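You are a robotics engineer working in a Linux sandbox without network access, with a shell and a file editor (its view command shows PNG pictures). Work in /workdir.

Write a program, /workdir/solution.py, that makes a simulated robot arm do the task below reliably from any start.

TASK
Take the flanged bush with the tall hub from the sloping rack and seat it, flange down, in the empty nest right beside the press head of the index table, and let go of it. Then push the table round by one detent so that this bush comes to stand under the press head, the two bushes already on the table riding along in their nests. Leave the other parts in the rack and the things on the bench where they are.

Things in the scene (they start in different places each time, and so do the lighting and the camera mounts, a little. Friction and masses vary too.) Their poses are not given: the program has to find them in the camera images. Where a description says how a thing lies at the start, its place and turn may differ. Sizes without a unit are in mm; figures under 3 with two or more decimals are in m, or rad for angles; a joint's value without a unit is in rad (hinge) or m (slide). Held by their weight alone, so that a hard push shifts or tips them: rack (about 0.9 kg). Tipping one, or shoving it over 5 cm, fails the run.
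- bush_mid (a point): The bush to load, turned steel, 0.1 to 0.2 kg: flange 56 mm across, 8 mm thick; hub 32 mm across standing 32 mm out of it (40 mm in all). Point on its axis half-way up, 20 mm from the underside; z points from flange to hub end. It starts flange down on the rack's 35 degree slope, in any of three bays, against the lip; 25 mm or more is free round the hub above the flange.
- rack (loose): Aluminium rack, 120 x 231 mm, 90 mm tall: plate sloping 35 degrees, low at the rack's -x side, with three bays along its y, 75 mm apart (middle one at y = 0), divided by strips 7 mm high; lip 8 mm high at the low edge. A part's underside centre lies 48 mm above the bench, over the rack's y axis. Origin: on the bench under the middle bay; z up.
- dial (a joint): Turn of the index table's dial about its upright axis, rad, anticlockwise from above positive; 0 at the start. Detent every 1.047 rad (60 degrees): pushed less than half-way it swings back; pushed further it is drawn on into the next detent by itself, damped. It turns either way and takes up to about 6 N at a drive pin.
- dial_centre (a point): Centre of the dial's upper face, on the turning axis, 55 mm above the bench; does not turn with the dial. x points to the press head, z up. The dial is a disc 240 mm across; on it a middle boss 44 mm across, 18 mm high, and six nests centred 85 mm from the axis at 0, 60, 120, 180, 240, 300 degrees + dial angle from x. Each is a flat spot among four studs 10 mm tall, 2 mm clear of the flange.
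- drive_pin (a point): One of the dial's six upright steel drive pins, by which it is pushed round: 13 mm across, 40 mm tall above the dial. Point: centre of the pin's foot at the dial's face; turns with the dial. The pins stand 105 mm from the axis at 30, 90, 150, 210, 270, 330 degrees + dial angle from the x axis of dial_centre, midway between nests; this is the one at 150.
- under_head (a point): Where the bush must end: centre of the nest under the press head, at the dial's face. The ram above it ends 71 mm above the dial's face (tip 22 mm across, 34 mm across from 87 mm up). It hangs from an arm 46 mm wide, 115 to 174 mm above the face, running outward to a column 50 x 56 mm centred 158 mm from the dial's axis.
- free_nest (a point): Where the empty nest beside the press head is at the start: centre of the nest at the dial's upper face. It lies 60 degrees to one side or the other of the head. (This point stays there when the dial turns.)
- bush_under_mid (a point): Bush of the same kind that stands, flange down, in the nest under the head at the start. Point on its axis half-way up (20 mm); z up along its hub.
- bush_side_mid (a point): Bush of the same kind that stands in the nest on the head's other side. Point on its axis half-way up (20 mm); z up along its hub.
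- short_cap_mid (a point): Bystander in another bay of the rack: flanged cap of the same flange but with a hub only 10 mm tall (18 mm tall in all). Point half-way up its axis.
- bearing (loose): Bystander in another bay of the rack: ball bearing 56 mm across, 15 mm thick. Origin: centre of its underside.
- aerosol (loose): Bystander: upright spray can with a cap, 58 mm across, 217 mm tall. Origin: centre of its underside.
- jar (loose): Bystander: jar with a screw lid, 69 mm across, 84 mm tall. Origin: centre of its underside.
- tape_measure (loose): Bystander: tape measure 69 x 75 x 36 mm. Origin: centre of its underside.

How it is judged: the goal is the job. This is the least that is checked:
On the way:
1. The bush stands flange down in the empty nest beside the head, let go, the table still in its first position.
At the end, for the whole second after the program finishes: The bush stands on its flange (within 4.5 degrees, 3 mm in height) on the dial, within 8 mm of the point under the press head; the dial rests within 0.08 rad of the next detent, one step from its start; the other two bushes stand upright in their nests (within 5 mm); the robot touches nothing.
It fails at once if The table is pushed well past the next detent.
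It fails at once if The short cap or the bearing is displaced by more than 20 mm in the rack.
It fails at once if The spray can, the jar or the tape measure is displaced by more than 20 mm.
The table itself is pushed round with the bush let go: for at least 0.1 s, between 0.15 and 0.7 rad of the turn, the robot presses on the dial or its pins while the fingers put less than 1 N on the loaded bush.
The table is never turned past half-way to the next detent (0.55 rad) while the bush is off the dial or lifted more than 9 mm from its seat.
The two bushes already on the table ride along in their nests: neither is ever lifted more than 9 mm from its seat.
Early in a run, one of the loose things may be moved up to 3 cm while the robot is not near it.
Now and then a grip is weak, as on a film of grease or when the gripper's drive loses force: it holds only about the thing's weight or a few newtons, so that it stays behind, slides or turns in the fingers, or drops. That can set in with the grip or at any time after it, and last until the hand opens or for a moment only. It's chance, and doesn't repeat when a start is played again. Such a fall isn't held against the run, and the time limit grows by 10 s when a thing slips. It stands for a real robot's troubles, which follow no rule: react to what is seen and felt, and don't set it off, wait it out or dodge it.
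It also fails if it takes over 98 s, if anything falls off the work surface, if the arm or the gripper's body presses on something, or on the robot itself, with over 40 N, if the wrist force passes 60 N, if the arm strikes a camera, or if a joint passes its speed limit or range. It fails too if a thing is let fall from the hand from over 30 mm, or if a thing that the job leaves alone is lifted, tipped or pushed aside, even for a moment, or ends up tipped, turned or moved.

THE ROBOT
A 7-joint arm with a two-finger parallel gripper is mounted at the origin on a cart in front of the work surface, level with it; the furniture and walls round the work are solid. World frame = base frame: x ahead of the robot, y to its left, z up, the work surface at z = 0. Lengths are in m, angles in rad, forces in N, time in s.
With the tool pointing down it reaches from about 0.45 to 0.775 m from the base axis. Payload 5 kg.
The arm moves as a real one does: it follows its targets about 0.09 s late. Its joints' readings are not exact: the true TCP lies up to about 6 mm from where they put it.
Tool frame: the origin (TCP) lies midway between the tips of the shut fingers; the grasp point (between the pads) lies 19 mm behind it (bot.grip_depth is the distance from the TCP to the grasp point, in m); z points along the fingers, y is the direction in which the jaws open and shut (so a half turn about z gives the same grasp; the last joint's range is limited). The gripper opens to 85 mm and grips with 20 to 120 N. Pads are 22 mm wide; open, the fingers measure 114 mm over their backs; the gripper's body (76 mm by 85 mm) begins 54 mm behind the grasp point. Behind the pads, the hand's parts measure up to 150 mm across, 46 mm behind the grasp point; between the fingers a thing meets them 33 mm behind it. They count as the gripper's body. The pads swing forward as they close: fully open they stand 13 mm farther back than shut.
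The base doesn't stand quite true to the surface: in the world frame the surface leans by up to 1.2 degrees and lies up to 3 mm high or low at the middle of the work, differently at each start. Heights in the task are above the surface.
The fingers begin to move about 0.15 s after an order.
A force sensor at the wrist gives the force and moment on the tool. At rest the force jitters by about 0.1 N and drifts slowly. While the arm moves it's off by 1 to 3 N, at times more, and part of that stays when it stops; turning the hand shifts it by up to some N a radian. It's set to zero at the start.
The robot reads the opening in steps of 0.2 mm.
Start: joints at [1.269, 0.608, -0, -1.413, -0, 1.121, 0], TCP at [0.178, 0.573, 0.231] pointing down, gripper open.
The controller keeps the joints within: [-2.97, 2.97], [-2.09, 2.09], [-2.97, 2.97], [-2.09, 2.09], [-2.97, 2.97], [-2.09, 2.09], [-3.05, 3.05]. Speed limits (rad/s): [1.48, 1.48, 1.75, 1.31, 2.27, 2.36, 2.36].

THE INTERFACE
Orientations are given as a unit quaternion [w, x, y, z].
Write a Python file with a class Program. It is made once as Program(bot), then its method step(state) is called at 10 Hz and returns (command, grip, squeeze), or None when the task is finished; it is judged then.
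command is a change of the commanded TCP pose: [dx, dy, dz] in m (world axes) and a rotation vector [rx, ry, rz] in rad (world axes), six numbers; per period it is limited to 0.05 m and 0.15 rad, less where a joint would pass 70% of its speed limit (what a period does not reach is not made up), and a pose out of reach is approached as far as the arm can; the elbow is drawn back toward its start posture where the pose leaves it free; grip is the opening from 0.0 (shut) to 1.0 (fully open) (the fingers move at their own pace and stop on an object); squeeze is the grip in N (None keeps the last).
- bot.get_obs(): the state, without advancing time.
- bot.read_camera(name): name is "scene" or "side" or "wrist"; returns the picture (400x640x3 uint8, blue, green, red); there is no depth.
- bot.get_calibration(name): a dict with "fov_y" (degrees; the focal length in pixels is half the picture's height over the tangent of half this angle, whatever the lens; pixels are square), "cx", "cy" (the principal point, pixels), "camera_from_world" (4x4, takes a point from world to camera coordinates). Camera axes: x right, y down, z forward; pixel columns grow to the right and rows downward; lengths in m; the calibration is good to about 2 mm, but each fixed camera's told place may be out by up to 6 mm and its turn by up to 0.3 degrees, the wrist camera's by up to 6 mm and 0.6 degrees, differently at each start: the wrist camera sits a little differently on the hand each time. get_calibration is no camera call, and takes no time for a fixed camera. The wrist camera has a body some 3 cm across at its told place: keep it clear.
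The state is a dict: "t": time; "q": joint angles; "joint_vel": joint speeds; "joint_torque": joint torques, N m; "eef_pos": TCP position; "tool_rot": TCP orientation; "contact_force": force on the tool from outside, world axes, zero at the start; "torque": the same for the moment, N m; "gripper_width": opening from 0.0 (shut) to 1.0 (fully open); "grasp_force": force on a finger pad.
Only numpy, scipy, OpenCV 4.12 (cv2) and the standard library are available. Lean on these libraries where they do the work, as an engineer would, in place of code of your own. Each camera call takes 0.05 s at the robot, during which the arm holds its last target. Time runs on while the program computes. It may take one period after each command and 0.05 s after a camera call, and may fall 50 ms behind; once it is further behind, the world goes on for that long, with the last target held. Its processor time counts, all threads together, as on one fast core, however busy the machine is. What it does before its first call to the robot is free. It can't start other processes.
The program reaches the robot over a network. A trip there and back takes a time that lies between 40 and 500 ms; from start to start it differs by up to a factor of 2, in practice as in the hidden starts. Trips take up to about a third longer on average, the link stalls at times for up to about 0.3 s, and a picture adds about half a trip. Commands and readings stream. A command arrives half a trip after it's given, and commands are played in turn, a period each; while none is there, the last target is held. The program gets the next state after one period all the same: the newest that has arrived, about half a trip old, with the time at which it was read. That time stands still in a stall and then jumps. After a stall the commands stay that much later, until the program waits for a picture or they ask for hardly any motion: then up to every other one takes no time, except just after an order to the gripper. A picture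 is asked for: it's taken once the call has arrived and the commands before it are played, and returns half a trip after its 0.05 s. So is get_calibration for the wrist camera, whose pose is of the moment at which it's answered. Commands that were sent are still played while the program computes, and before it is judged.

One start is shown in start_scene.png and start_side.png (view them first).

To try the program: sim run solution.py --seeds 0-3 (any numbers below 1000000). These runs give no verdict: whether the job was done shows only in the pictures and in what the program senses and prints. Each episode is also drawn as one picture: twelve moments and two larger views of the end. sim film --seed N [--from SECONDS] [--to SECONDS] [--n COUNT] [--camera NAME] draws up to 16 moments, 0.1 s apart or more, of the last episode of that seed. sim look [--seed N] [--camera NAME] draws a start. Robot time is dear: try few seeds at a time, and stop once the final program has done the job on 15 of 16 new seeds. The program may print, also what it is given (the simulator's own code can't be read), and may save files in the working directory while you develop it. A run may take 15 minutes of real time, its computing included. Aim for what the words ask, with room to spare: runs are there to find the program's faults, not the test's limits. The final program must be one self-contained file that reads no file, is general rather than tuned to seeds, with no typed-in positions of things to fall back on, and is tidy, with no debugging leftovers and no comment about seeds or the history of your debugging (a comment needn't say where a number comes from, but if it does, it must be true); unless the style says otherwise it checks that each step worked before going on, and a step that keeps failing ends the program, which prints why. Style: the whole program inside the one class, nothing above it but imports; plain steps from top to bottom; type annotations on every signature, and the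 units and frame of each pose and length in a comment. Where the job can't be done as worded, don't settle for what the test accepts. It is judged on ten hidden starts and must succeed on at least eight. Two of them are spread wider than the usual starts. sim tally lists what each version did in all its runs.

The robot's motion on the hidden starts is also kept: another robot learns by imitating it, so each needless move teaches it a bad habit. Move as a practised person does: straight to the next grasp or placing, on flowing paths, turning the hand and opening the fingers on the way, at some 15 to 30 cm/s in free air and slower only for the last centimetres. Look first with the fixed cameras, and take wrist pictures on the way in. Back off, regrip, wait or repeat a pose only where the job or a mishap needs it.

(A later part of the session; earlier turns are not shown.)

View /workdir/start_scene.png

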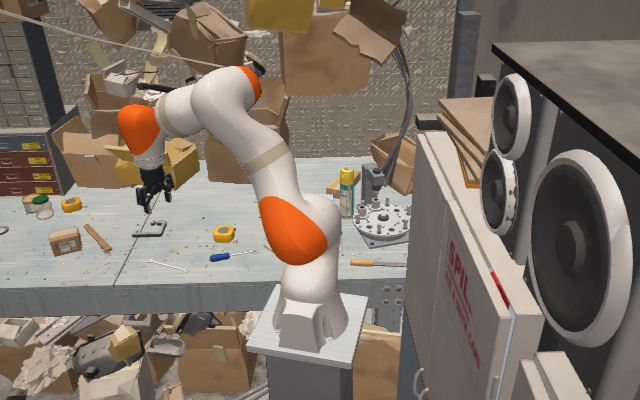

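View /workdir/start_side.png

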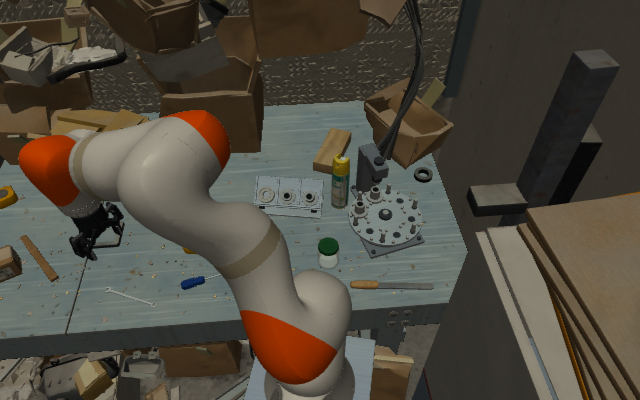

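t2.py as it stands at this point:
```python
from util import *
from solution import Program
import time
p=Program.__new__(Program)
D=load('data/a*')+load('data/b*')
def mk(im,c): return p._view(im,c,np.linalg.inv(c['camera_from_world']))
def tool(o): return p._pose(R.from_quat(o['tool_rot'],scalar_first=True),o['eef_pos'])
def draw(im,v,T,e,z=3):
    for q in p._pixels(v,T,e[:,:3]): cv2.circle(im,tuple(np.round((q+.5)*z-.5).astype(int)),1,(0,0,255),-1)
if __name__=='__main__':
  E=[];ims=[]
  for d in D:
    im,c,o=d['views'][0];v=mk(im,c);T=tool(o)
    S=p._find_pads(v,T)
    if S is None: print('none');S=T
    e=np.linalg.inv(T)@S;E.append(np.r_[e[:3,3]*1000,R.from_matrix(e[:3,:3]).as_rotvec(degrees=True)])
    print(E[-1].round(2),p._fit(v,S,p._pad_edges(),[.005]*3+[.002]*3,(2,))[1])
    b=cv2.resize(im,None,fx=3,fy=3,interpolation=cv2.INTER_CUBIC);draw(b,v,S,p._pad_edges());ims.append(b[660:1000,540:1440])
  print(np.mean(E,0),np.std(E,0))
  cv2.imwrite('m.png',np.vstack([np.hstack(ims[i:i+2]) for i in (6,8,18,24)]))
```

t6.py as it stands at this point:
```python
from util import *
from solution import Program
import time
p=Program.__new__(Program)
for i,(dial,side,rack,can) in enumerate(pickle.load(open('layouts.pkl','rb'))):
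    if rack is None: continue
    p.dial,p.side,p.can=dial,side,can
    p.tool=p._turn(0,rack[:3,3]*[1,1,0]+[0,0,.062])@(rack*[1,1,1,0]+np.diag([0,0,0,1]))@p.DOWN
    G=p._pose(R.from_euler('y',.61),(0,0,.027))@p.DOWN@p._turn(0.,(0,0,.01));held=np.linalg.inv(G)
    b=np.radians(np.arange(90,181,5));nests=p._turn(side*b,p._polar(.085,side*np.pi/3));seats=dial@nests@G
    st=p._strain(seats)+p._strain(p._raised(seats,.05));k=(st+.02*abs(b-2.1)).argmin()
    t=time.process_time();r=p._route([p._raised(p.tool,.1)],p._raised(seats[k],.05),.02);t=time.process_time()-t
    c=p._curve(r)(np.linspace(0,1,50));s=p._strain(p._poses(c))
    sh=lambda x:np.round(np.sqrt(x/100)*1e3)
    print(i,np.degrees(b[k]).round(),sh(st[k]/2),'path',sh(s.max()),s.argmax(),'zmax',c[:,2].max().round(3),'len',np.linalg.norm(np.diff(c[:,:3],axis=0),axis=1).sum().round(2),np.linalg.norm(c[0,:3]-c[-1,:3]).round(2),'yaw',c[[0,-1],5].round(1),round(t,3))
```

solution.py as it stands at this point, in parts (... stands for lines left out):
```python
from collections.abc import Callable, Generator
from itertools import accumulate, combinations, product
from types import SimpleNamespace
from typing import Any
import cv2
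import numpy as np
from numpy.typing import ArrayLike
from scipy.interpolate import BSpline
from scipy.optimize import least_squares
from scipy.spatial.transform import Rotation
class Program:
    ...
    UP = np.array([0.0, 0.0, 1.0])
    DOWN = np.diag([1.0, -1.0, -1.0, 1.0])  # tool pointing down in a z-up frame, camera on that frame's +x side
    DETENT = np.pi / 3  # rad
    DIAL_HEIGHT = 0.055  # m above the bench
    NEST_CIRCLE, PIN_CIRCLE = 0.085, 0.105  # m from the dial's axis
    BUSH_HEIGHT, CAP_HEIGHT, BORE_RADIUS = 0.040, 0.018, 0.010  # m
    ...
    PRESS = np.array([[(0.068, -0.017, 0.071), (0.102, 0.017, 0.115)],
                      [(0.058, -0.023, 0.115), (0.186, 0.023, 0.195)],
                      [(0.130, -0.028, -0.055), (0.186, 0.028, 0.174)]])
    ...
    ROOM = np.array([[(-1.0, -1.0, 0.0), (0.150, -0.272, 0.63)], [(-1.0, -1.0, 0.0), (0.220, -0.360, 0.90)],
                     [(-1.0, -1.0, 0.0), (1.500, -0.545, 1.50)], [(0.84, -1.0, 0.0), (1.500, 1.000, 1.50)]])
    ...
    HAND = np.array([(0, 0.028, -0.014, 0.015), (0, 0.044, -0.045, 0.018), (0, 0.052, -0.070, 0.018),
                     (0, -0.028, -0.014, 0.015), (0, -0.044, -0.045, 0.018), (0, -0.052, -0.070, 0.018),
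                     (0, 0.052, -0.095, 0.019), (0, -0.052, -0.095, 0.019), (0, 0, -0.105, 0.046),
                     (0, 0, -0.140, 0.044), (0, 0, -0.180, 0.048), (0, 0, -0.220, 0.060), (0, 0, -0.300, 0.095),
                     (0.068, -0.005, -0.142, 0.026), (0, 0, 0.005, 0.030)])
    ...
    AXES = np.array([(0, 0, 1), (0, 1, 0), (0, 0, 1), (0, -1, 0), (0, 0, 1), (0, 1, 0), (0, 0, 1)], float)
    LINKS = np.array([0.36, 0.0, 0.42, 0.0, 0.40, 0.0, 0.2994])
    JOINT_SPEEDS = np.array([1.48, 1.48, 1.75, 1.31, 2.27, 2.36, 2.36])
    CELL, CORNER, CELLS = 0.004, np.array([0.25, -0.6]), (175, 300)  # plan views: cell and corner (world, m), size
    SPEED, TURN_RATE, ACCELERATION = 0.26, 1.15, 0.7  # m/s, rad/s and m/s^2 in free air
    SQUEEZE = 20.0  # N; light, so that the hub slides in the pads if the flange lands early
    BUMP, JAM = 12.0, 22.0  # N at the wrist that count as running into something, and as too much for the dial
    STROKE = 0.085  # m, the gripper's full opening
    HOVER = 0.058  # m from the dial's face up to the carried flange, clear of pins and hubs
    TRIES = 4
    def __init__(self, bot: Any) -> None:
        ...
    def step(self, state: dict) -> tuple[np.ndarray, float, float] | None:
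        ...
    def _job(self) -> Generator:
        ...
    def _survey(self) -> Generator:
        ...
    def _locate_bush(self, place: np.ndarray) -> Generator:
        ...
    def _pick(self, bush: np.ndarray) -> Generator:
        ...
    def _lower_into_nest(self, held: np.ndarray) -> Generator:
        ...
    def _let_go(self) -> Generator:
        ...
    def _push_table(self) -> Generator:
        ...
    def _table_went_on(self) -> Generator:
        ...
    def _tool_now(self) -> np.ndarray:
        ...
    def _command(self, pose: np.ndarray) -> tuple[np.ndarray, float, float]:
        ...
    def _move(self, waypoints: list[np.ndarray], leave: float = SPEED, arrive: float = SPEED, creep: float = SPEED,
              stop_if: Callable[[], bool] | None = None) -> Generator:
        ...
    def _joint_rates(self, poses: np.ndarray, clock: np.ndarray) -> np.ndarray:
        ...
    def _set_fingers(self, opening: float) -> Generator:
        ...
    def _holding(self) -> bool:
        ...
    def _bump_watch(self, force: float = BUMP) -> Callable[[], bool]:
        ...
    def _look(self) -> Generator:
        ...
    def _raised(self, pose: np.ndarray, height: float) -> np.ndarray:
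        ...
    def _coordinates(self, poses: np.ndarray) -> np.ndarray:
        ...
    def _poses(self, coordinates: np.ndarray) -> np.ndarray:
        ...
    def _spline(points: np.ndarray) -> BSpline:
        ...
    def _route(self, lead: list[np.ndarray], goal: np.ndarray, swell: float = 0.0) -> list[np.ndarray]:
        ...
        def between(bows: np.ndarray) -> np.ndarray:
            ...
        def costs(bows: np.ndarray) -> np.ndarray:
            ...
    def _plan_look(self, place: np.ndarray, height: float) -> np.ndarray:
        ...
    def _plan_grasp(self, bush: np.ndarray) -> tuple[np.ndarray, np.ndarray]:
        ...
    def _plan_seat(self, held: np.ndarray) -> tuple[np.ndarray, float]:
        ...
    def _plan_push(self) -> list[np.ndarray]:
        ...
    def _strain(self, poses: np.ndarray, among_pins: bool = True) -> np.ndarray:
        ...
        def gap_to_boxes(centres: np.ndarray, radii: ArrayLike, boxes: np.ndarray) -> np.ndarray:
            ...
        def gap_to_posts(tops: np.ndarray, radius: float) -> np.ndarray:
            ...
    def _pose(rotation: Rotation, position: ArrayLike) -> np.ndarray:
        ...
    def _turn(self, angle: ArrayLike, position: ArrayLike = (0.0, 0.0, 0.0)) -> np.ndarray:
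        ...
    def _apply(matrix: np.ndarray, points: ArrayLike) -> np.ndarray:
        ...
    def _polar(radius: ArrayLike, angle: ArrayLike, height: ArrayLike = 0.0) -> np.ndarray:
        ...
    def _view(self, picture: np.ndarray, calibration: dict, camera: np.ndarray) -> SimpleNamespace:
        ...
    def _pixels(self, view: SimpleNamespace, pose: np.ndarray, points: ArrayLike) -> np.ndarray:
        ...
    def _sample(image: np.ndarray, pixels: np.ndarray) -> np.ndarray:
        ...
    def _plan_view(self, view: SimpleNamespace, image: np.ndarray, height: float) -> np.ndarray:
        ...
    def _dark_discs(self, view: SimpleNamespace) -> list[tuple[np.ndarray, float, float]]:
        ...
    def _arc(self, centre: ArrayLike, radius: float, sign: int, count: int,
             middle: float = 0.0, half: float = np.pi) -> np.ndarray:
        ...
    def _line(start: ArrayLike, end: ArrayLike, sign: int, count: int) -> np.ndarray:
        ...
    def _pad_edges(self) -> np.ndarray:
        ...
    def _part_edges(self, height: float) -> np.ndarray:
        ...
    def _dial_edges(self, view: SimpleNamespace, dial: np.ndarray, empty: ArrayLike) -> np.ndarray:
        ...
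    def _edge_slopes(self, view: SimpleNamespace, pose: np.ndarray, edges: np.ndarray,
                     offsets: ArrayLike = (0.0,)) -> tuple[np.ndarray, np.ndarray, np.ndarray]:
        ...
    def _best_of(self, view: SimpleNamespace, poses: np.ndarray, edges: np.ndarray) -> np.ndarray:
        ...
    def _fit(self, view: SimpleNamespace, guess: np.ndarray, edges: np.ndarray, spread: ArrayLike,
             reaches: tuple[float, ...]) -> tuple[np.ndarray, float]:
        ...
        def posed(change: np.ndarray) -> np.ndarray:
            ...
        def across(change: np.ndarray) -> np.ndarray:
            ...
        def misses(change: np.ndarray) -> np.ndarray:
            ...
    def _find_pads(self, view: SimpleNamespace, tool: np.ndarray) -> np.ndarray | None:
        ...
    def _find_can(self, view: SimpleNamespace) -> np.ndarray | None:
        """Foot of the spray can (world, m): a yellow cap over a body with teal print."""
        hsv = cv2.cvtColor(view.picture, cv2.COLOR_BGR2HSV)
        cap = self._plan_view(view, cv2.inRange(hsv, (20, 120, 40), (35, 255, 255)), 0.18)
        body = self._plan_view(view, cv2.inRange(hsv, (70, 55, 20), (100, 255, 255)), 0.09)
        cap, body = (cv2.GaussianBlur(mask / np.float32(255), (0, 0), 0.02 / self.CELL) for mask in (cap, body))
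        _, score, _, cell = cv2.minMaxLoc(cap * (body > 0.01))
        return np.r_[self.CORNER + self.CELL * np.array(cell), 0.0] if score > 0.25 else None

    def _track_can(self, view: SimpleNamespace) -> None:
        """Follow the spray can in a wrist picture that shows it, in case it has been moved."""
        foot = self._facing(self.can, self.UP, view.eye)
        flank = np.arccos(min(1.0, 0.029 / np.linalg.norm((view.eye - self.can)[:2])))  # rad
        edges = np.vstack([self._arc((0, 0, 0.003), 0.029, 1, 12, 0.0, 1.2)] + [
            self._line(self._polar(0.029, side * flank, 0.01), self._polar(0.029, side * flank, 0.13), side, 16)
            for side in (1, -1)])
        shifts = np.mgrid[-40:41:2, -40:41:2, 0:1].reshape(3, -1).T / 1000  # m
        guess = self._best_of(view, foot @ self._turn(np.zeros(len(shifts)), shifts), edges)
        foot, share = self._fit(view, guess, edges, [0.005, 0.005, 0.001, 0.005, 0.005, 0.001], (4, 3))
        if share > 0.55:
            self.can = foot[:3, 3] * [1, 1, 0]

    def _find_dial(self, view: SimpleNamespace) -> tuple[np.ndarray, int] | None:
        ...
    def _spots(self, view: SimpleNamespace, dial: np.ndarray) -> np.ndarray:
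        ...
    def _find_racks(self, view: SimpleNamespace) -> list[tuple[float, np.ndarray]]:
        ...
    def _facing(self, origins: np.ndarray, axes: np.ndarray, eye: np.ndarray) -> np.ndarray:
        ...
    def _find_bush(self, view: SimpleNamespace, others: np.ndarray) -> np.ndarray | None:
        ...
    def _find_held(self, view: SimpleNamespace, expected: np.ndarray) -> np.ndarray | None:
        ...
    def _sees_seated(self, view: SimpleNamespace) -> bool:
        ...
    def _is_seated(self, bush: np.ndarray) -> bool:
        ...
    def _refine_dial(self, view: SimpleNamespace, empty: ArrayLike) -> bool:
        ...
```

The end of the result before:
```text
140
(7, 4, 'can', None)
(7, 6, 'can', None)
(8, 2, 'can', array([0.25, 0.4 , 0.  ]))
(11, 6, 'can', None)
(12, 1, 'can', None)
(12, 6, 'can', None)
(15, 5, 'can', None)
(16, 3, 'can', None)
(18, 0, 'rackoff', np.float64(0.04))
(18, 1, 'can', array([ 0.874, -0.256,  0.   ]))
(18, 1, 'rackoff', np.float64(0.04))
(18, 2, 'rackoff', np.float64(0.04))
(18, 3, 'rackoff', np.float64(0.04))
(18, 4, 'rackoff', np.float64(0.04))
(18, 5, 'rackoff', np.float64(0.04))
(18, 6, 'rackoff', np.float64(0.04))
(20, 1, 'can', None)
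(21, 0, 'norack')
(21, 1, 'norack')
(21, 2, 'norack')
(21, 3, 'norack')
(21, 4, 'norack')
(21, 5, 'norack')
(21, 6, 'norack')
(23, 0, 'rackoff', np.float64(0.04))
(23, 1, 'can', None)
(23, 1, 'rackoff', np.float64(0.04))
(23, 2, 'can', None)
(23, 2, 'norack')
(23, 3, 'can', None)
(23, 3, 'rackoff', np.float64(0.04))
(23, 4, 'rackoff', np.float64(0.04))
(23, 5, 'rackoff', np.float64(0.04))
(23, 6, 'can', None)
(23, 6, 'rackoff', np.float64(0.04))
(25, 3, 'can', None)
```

```bash
cd /workdir; python3 - <<'E'
s=open('solution.py').read()
i=s.index('        """Foot of the spray can (world, m): a yellow');j=s.index("    def _track_can")
s=s[:i]+'''        """Foot of the spray can (world, m): the yellowest thing at its cap's height with something duller under it."""
        bench = np.median(self._plan_view(view, view.picture, 0.0).reshape(-1, 3), axis=0)
        blue, green, red = cv2.split(np.float32(view.picture / (bench + 1)))
        yellow = np.clip((2 * green - red - blue) / (green + red + 0.5), 0, 1)
        cap, body = (cv2.GaussianBlur(self._plan_view(view, yellow, height), (0, 0), 0.018 / self.CELL)
                     for height in (0.18, 0.08))  # m
        _, score, _, cell = cv2.minMaxLoc(cap - body)
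        return np.r_[self.CORNER + self.CELL * np.array(cell), 0.0] if score > 0.04 else None

'''+s[j:]
open('solution.py','w').write(s)
E
cat > t18.py <<'E'
from t2 import *
import solution
L=pickle.load(open('layouts.pkl','rb'));g=np.random.default_rng(0)
mm=cv2.minMaxLoc;S=[]
def spy(x):
    r=mm(x);y=x.copy();cv2.circle(y,r[3],20,0,-1);S.append((r[1],y.max()));return r
cv2.minMaxLoc=spy
def mess(im):
    x=im*g.uniform(.6,1.35)*g.uniform(.87,1.13,3);h=g.uniform(0,.15);x=x*(1-h)+h*160
    return np.clip(x+g.normal(0,2,x.shape),0,255).astype(np.uint8)
E=[]
for i in range(26):
  for rep in range(10):
    c=p._find_can(mk(mess(D[i]['side'][0]) if rep else D[i]['side'][0],D[i]['side'][1]));E.append(c-L[i][3] if c is not None else np.ones(3))
E=np.array(E)*1e3;S=np.array(S);print(np.median(E,0),abs(E).max(0),S[:,0].min(),S[:,1].max(),(S[:,0]/S[:,1]).min(),S[::10].T.round(2))
E
python3 t18.py
```

```text
[-405.288   -22.7929    0.    ] [463.5751 118.6193   0.    ] 0.06873302906751633 0.16938287019729614 1.2019483983941552 [[0.33 0.31 0.25 0.33 0.33 0.22 0.34 0.23 0.27 0.25 0.18 0.1  0.34 0.33 0.38 0.33 0.33 0.39 0.35 0.33 0.33 0.34 0.36 0.22 0.33 0.24]
 [0.15 0.12 0.09 0.15 0.07 0.09 0.07 0.05 0.09 0.07 0.08 0.07 0.09 0.09 0.12 0.08 0.09 0.13 0.11 0.11 0.13 0.13 0.17 0.05 0.08 0.05]]
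```

```bash
cd /workdir; for f in "(np.minimum(red, green) - blue - 0.5 * np.abs(red - green))" "(np.minimum(red, green) - blue)" ; do python3 - "$f" <<'E'
import re,sys
s=open('solution.py').read()
s=re.sub(r"yellow = np.clip\(.* / \(green \+ red","yellow = np.clip("+sys.argv[1]+" / (green + red",s)
open('solution.py','w').write(s)
E
python3 t18.py; done
```

```text
[-3.3541  4.5556  0.    ] [433.288  370.0093   0.    ] 0.07211986929178238 0.1673581451177597 1.0064919107565469 [[0.17 0.17 0.19 0.18 0.15 0.13 0.18 0.11 0.16 0.11 0.15 0.13 0.16 0.16 0.19 0.16 0.15 0.17 0.17 0.18 0.21 0.17 0.21 0.1  0.16 0.11]
 [0.05 0.05 0.09 0.07 0.05 0.06 0.05 0.03 0.12 0.04 0.07 0.04 0.08 0.04 0.09 0.05 0.05 0.06 0.17 0.12 0.05 0.05 0.11 0.05 0.05 0.04]]
[-3.3541  4.9271  0.    ] [433.288  370.0093   0.    ] 0.10304756462574005 0.2129414975643158 1.1018109038214747 [[0.21 0.2  0.23 0.21 0.2  0.17 0.22 0.14 0.22 0.14 0.18 0.17 0.19 0.2  0.23 0.2  0.19 0.21 0.24 0.21 0.24 0.21 0.24 0.13 0.19 0.15]
 [0.15 0.14 0.14 0.12 0.13 0.12 0.13 0.12 0.15 0.11 0.11 0.11 0.13 0.14 0.16 0.14 0.15 0.12 0.21 0.17 0.16 0.16 0.17 0.1  0.15 0.12]]
```

```bash
cd /workdir; python3 - <<'E'
s=open('solution.py').read()
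i=s.index('        """Foot of the spray can (world, m): the');j=s.index("    def _track_can")
s=s[:i]+'''        """Foot of the spray can (world, m): a yellow cap over a body with teal print."""
        bench = np.median(self._plan_view(view, view.picture, 0.0).reshape(-1, 3), axis=0)  # white balance
        blue, green, red = cv2.split(np.float32(view.picture / (bench + 1)))
        yellow = np.minimum(red, green) - blue - 0.5 * np.abs(red - green)
        teal = (green + np.minimum(green, blue)) / 2 - red
        cap, body = (cv2.GaussianBlur(self._plan_view(view, np.clip(tint / (green + red + 0.5), 0, 1), height),
                                      (0, 0), 0.018 / self.CELL)
                     for tint, height in ((yellow, 0.18), (teal, 0.10)))  # m
        _, score, _, cell = cv2.minMaxLoc(cap * np.minimum(body / 0.01, 1))
        return np.r_[self.CORNER + self.CELL * np.array(cell), 0.0] if score > 0.04 else None

'''+s[j:]
open('solution.py','w').write(s)
E
python3 t18.py
```

```text
[-3.0213  4.9271  0.    ] [46.0596 22.034   0.    ] 0.07980494201183319 0.11012101173400879 1.3854309844588046 [[0.18 0.17 0.2  0.18 0.18 0.15 0.19 0.11 0.13 0.13 0.15 0.14 0.17 0.18 0.2  0.19 0.17 0.17 0.18 0.18 0.22 0.19 0.21 0.12 0.17 0.13]
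 [0.03 0.05 0.04 0.05 0.04 0.03 0.04 0.02 0.06 0.04 0.04 0.03 0.04 0.06 0.08 0.06 0.04 0.06 0.08 0.06 0.07 0.04 0.11 0.04 0.04 0.04]]
```

```bash
cd /workdir; awk 'length>120{print FNR}' solution.py; sim run solution.py --seeds 100-107 | grep -v printed | tee run1.txt
cat > ends.py <<'E'
import cv2,numpy as np,re,sys
fs=re.findall(r'picture: (\S+)',open(sys.argv[1]).read());o=[]
for f in fs:
    a=cv2.imread(f)[675:1125];w=cv2.resize(a[:,:600],(400,300));s=cv2.resize(a[130:330,780:1080],(450,300),interpolation=cv2.INTER_CUBIC)
    t=np.hstack([w,s]);cv2.putText(t,f.split('_')[-1][:-4],(5,290),0,.8,(0,0,255),2);o.append(t)
if len(o)%2:o.append(o[0]*0)
cv2.imwrite('m.png',np.vstack([np.hstack(o[i:i+2]) for i in range(0,len(o),2)]))
E
python3 ends.py run1.txt
```

View /workdir/m.png

```text
seed 100: ran (21.09 s, 1.08 s of it while the program computed)
  peaks (forces smoothed over 0.04 s; joint_speed as a share of its limit): {'wrist_N': 9.28, 'joint_speed': 0.53}
    Done: the table has carried the bush under the press head.
seed 101: ran (20.38 s, 1.41 s of it while the program computed)
  peaks (forces smoothed over 0.04 s; joint_speed as a share of its limit): {'wrist_N': 9.31, 'joint_speed': 0.53}
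    Done: the table has carried the bush under the press head.
seed 102: ran (19.67 s, 1.08 s of it while the program computed)
  peaks (forces smoothed over 0.04 s; joint_speed as a share of its limit): {'wrist_N': 9.57, 'joint_speed': 0.51}
    Done: the table has carried the bush under the press head.
seed 103: ran (21.39 s, 1.18 s of it while the program computed)
  peaks (forces smoothed over 0.04 s; joint_speed as a share of its limit): {'wrist_N': 9.24, 'joint_speed': 0.54}
    Done: the table has carried the bush under the press head.
seed 104: ran (21.03 s, 1.42 s of it while the program computed)
  peaks (forces smoothed over 0.04 s; joint_speed as a share of its limit): {'wrist_N': 9.19, 'joint_speed': 0.56}
    Done: the table has carried the bush under the press head.
seed 105: ran (19.66 s, 1.03 s of it while the program computed)
  peaks (forces smoothed over 0.04 s; joint_speed as a share of its limit): {'wrist_N': 8.95, 'joint_speed': 0.59}
    Done: the table has carried the bush under the press head.
seed 106: ran (20.58 s, 1.22 s of it while the program computed)
  peaks (forces smoothed over 0.04 s; joint_speed as a share of its limit): {'wrist_N': 9.41, 'joint_speed': 0.56}
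    Done: the table has carried the bush under the press head.
seed 107: ran (19.23 s, 0.98 s of it while the program computed)
  peaks (forces smoothed over 0.04 s; joint_speed as a share of its limit): {'wrist_N': 9.33, 'joint_speed': 0.59}
    Done: the table has carried the bush under the press head.
seed 100 drawn, picture: /workdir/pics/film_58_100.png
seed 101 drawn, picture: /workdir/pics/film_58_101.png
seed 102 drawn, picture: /workdir/pics/film_58_102.png
seed 103 drawn, picture: /workdir/pics/film_58_103.png
seed 104 drawn, picture: /workdir/pics/film_58_104.png
seed 105 drawn, picture: /workdir/pics/film_58_105.png
seed 106 drawn, picture: /workdir/pics/film_58_106.png
seed 107 drawn, picture: /workdir/pics/film_58_107.png
8 run
```

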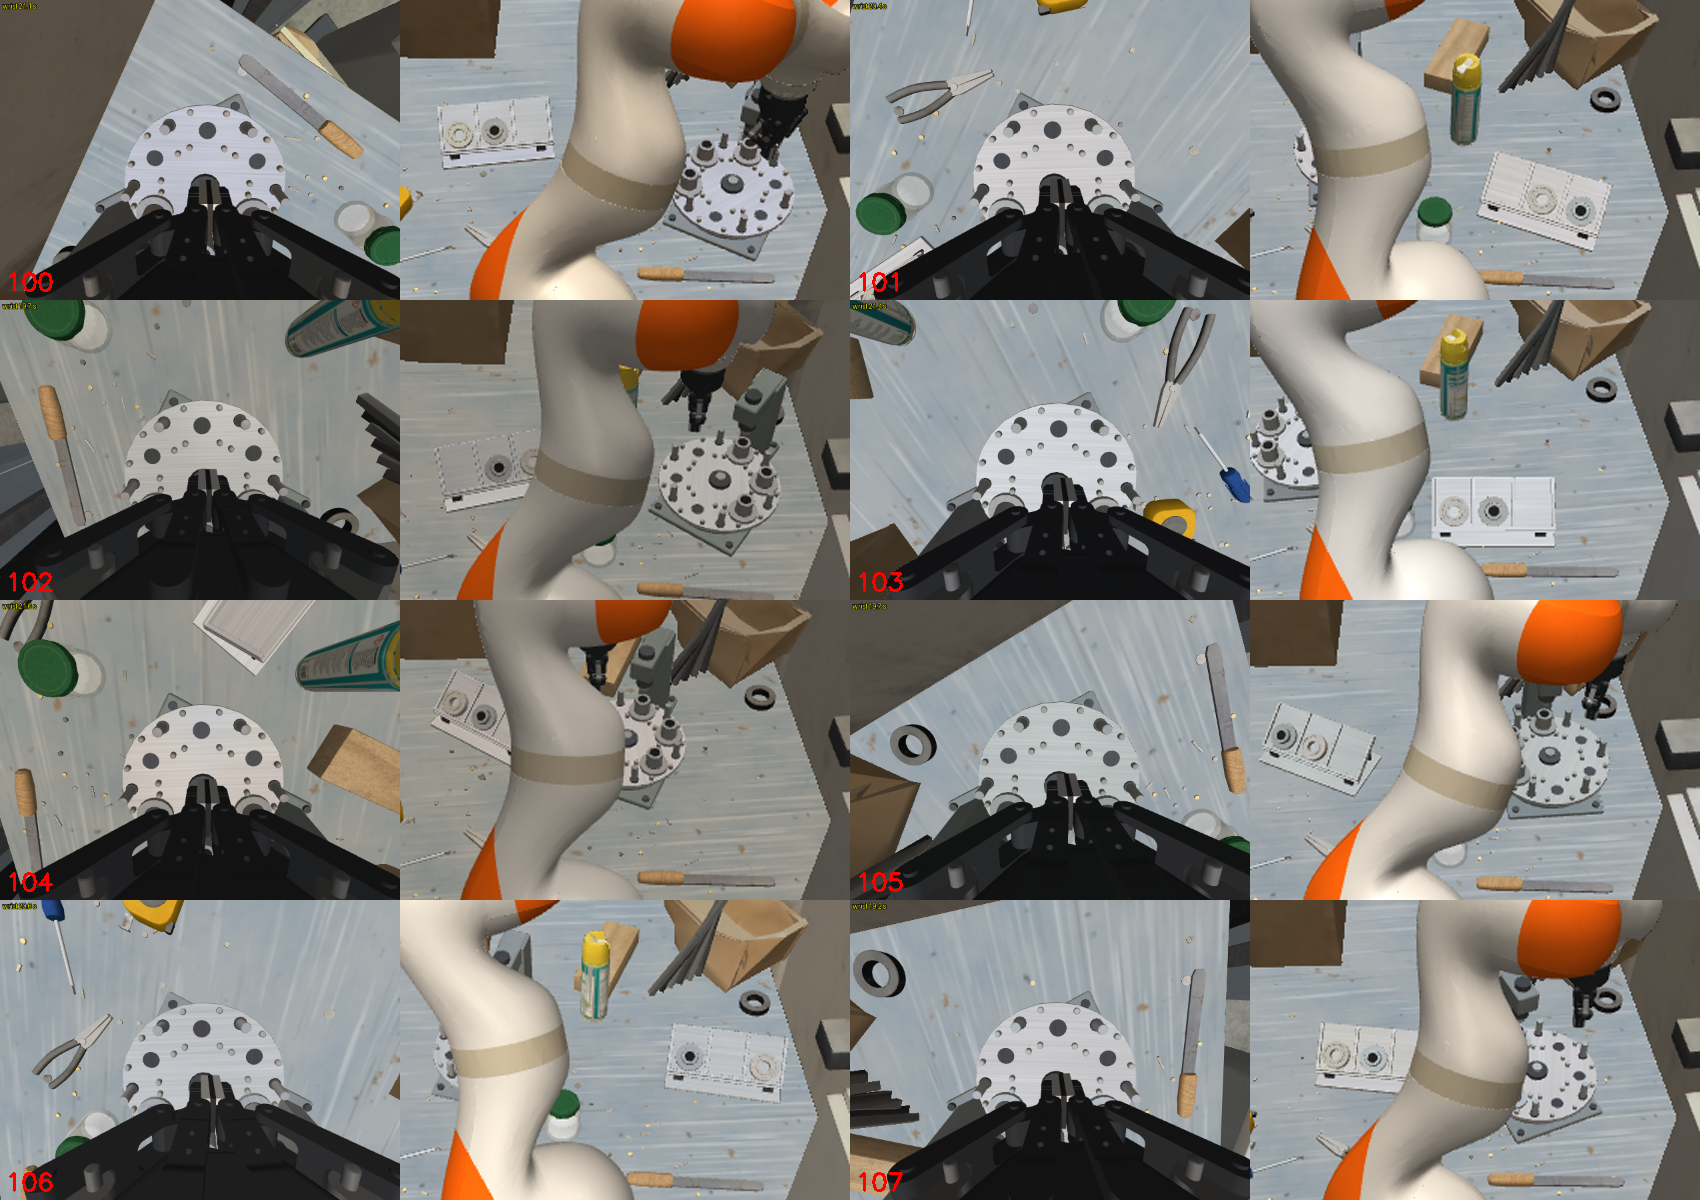

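```bash
cd /workdir && sim run solution.py --seeds 108-115 | grep -v printed | tee run2.txt; python3 ends.py run2.txt
```

```text
seed 108: ran (19.12 s, 1.2 s of it while the program computed)
  peaks (forces smoothed over 0.04 s; joint_speed as a share of its limit): {'wrist_N': 9.49, 'joint_speed': 0.55}
    Done: the table has carried the bush under the press head.
seed 109: ran (21.28 s, 1.12 s of it while the program computed)
  peaks (forces smoothed over 0.04 s; joint_speed as a share of its limit): {'wrist_N': 9.54, 'joint_speed': 0.6}
    Done: the table has carried the bush under the press head.
seed 110: ran (24.12 s, 1.32 s of it while the program computed)
  peaks (forces smoothed over 0.04 s; joint_speed as a share of its limit): {'wrist_N': 6.6, 'joint_speed': 0.54}
    Done: the table has carried the bush under the press head.
seed 111: ran (22.08 s, 1.06 s of it while the program computed)
  peaks (forces smoothed over 0.04 s; joint_speed as a share of its limit): {'wrist_N': 12.07, 'joint_speed': 0.61}
    Done: the table has carried the bush under the press head.
seed 112: ran (20.53 s, 1.0 s of it while the program computed)
  peaks (forces smoothed over 0.04 s; joint_speed as a share of its limit): {'wrist_N': 9.24, 'joint_speed': 0.53}
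    Done: the table has carried the bush under the press head.
seed 113: ran (19.09 s, 1.15 s of it while the program computed)
  peaks (forces smoothed over 0.04 s; joint_speed as a share of its limit): {'wrist_N': 8.94, 'joint_speed': 0.55}
    Done: the table has carried the bush under the press head.
seed 114: ran (21.12 s, 1.41 s of it while the program computed)
  peaks (forces smoothed over 0.04 s; joint_speed as a share of its limit): {'wrist_N': 9.15, 'joint_speed': 0.53}
    Done: the table has carried the bush under the press head.
seed 115: ran (24.03 s, 1.39 s of it while the program computed)
  peaks (forces smoothed over 0.04 s; joint_speed as a share of its limit): {'wrist_N': 6.45, 'joint_speed': 0.51}
    Done: the table has carried the bush under the press head.
seed 108 drawn, picture: /workdir/pics/film_66_108.png
seed 109 drawn, picture: /workdir/pics/film_66_109.png
seed 110 drawn, picture: /workdir/pics/film_66_110.png
seed 111 drawn, picture: /workdir/pics/film_66_111.png
seed 112 drawn, picture: /workdir/pics/film_66_112.png
seed 113 drawn, picture: /workdir/pics/film_66_113.png
seed 114 drawn, picture: /workdir/pics/film_66_114.png
seed 115 drawn, picture: /workdir/pics/film_66_115.png
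8 run
```

View /workdir/m.png

View /workdir/pics/film_66_111.png

```bash
cd /workdir && sim tally; grep -n "open(\|imwrite\|seed" solution.py; head -20 solution.py
```

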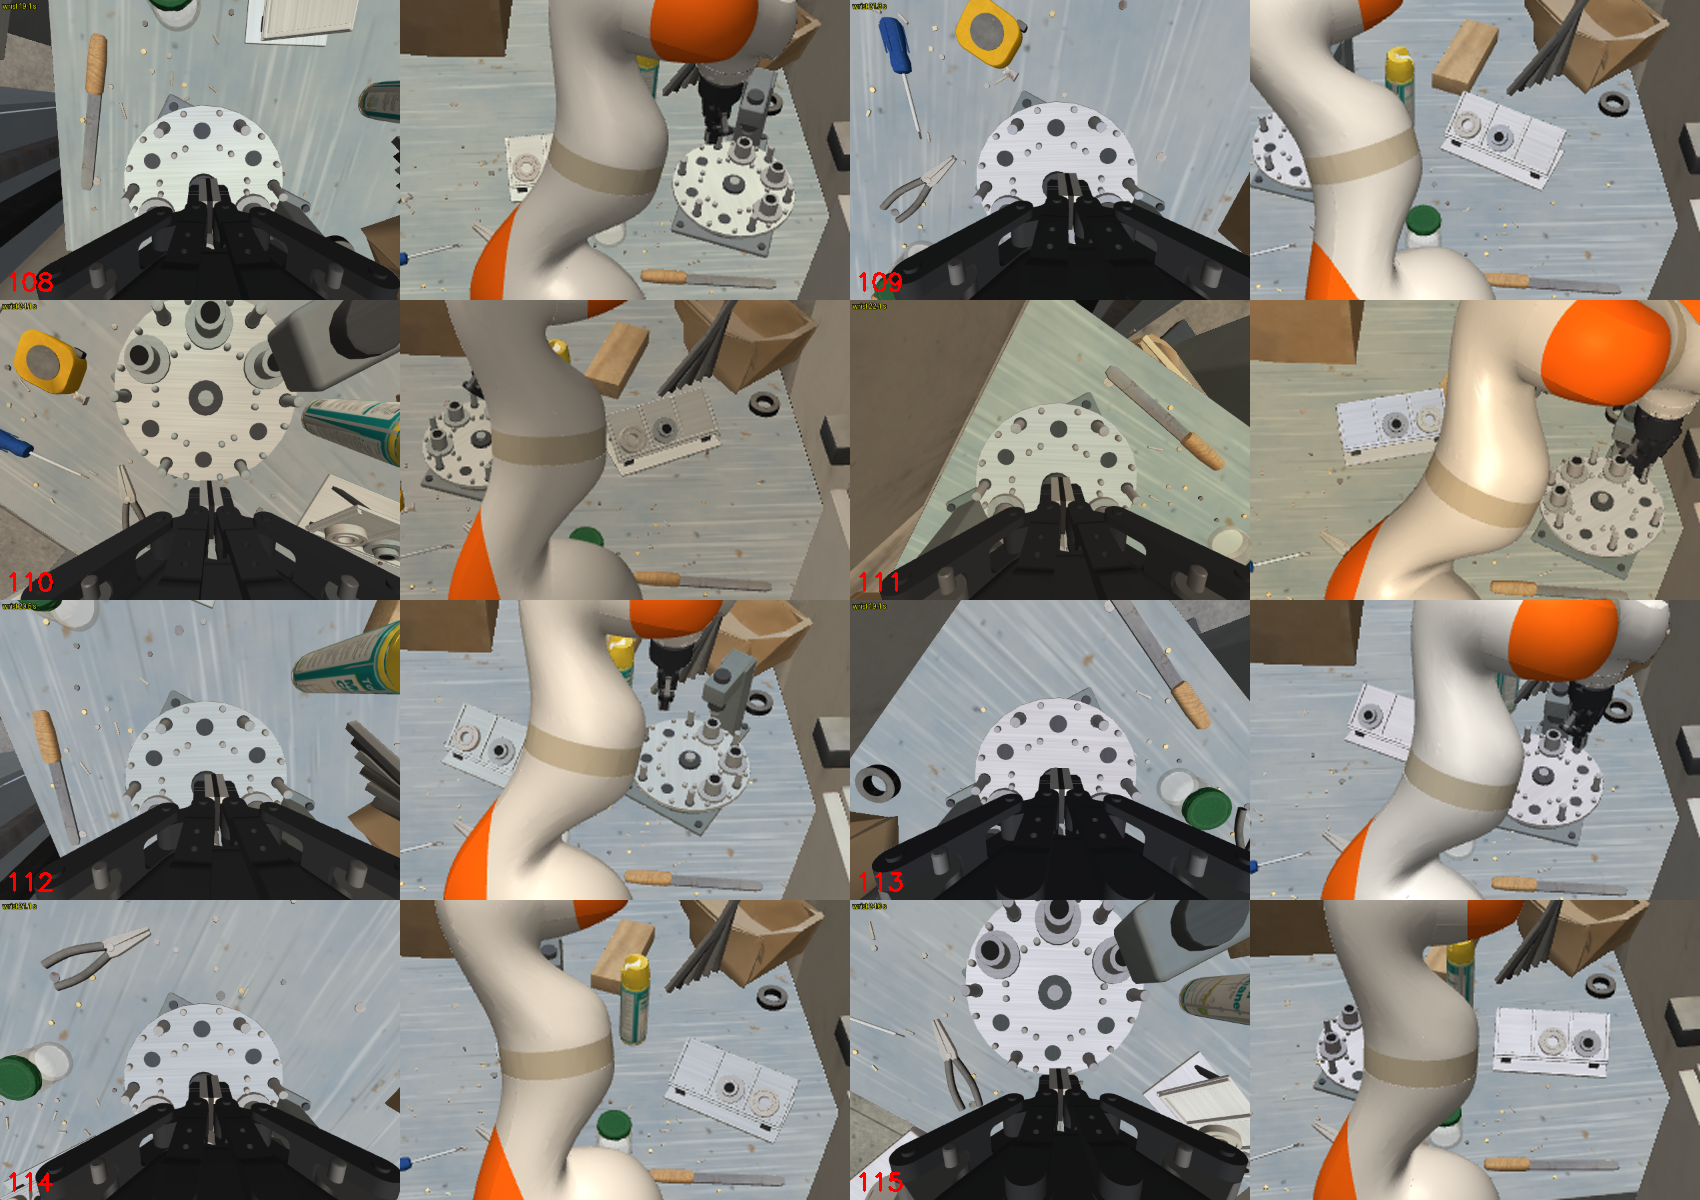

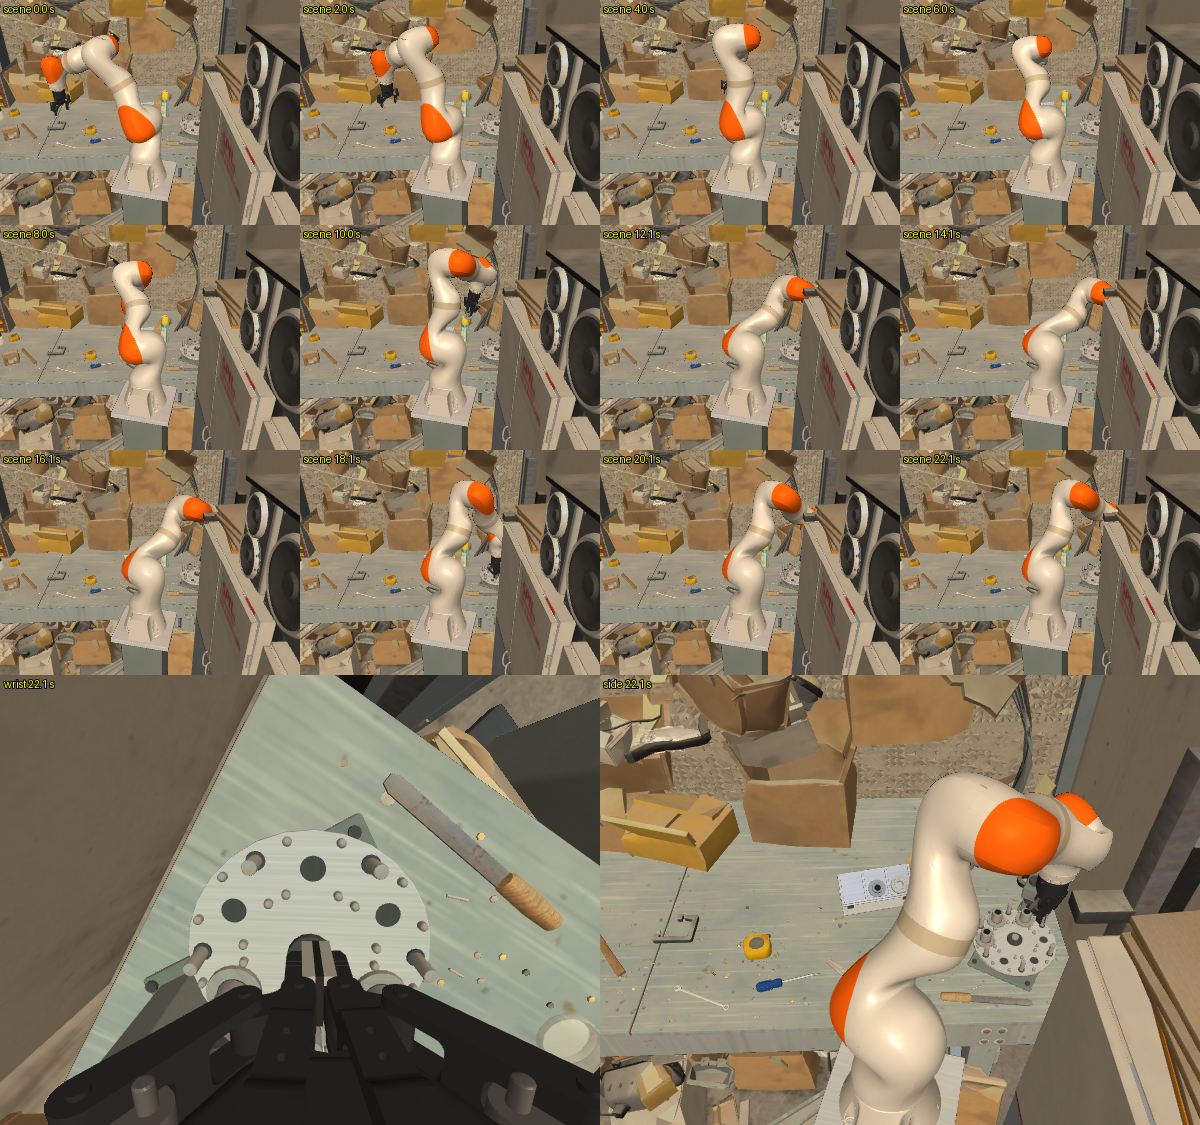

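```text
version 1, cap0.py: 2 runs, on seeds 0,2; peak wrist force 0 N, highest fall 0 mm, largest shift of a thing to be left alone 0 mm
version 2, cap1.py: 6 runs, on seeds 0-5; peak wrist force 7 N, highest fall 0 mm, largest shift of a thing to be left alone 0 mm
version 3, cap2.py: 20 runs, on seeds 6-25; peak wrist force 6 N, highest fall 0 mm, largest shift of a thing to be left alone 0 mm
version 4, dev.py: 2 runs, on seeds 0-1; peak wrist force 26 N, highest fall 0 mm, largest shift of a thing to be left alone 0 mm
version 5, cap3.py: 1 runs, on seeds 1; peak wrist force 3 N, highest fall 0 mm, largest shift of a thing to be left alone 0 mm
version 6, dev.py: 4 runs, on seeds 0,2-4; peak wrist force 9 N, highest fall 0 mm, largest shift of a thing to be left alone 0 mm
version 7, dev.py: 8 runs, on seeds 5-12; peak wrist force 60 N, highest fall 0 mm, largest shift of a thing to be left alone 0 mm
version 8, dev.py: 4 runs, on seeds 5,7,9,12; peak wrist force 11 N, highest fall 0 mm, largest shift of a thing to be left alone 0 mm
version 9, fa.py: 1 runs, on seeds 2; peak wrist force 54 N, highest fall 0 mm, largest shift of a thing to be left alone 0 mm
version 10, fb.py: 1 runs, on seeds 3; peak wrist force 27 N, highest fall 6 mm, largest shift of a thing to be left alone 0 mm
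version 11, fc.py: 1 runs, on seeds 6; peak wrist force 9 N, highest fall 2 mm, largest shift of a thing to be left alone 0 mm
version 12, solution.py as it stands: 16 runs, on seeds 100-115; peak wrist force 12 N, highest fall 0 mm, largest shift of a thing to be left alone 0 mm
from collections.abc import Callable, Generator
from itertools import accumulate, combinations, product
from types import SimpleNamespace
from typing import Any

import cv2
import numpy as np
from numpy.typing import ArrayLike
from scipy.interpolate import BSpline
from scipy.optimize import least_squares
from scipy.spatial.transform import Rotation


class Program:
    """Loads the tall bush from the rack into the free nest, then pushes the table on by one detent.

    Lengths are in m, angles in rad, forces in N. A pose is a 4x4 matrix. "World" is the robot's base frame;
    the dial frame is that of dial_centre; the bush frame has its origin under the flange and z along the hub;
    in the tool frame the wrist camera sits on the +x side. Steps are generators: one command for each period.
    """
```

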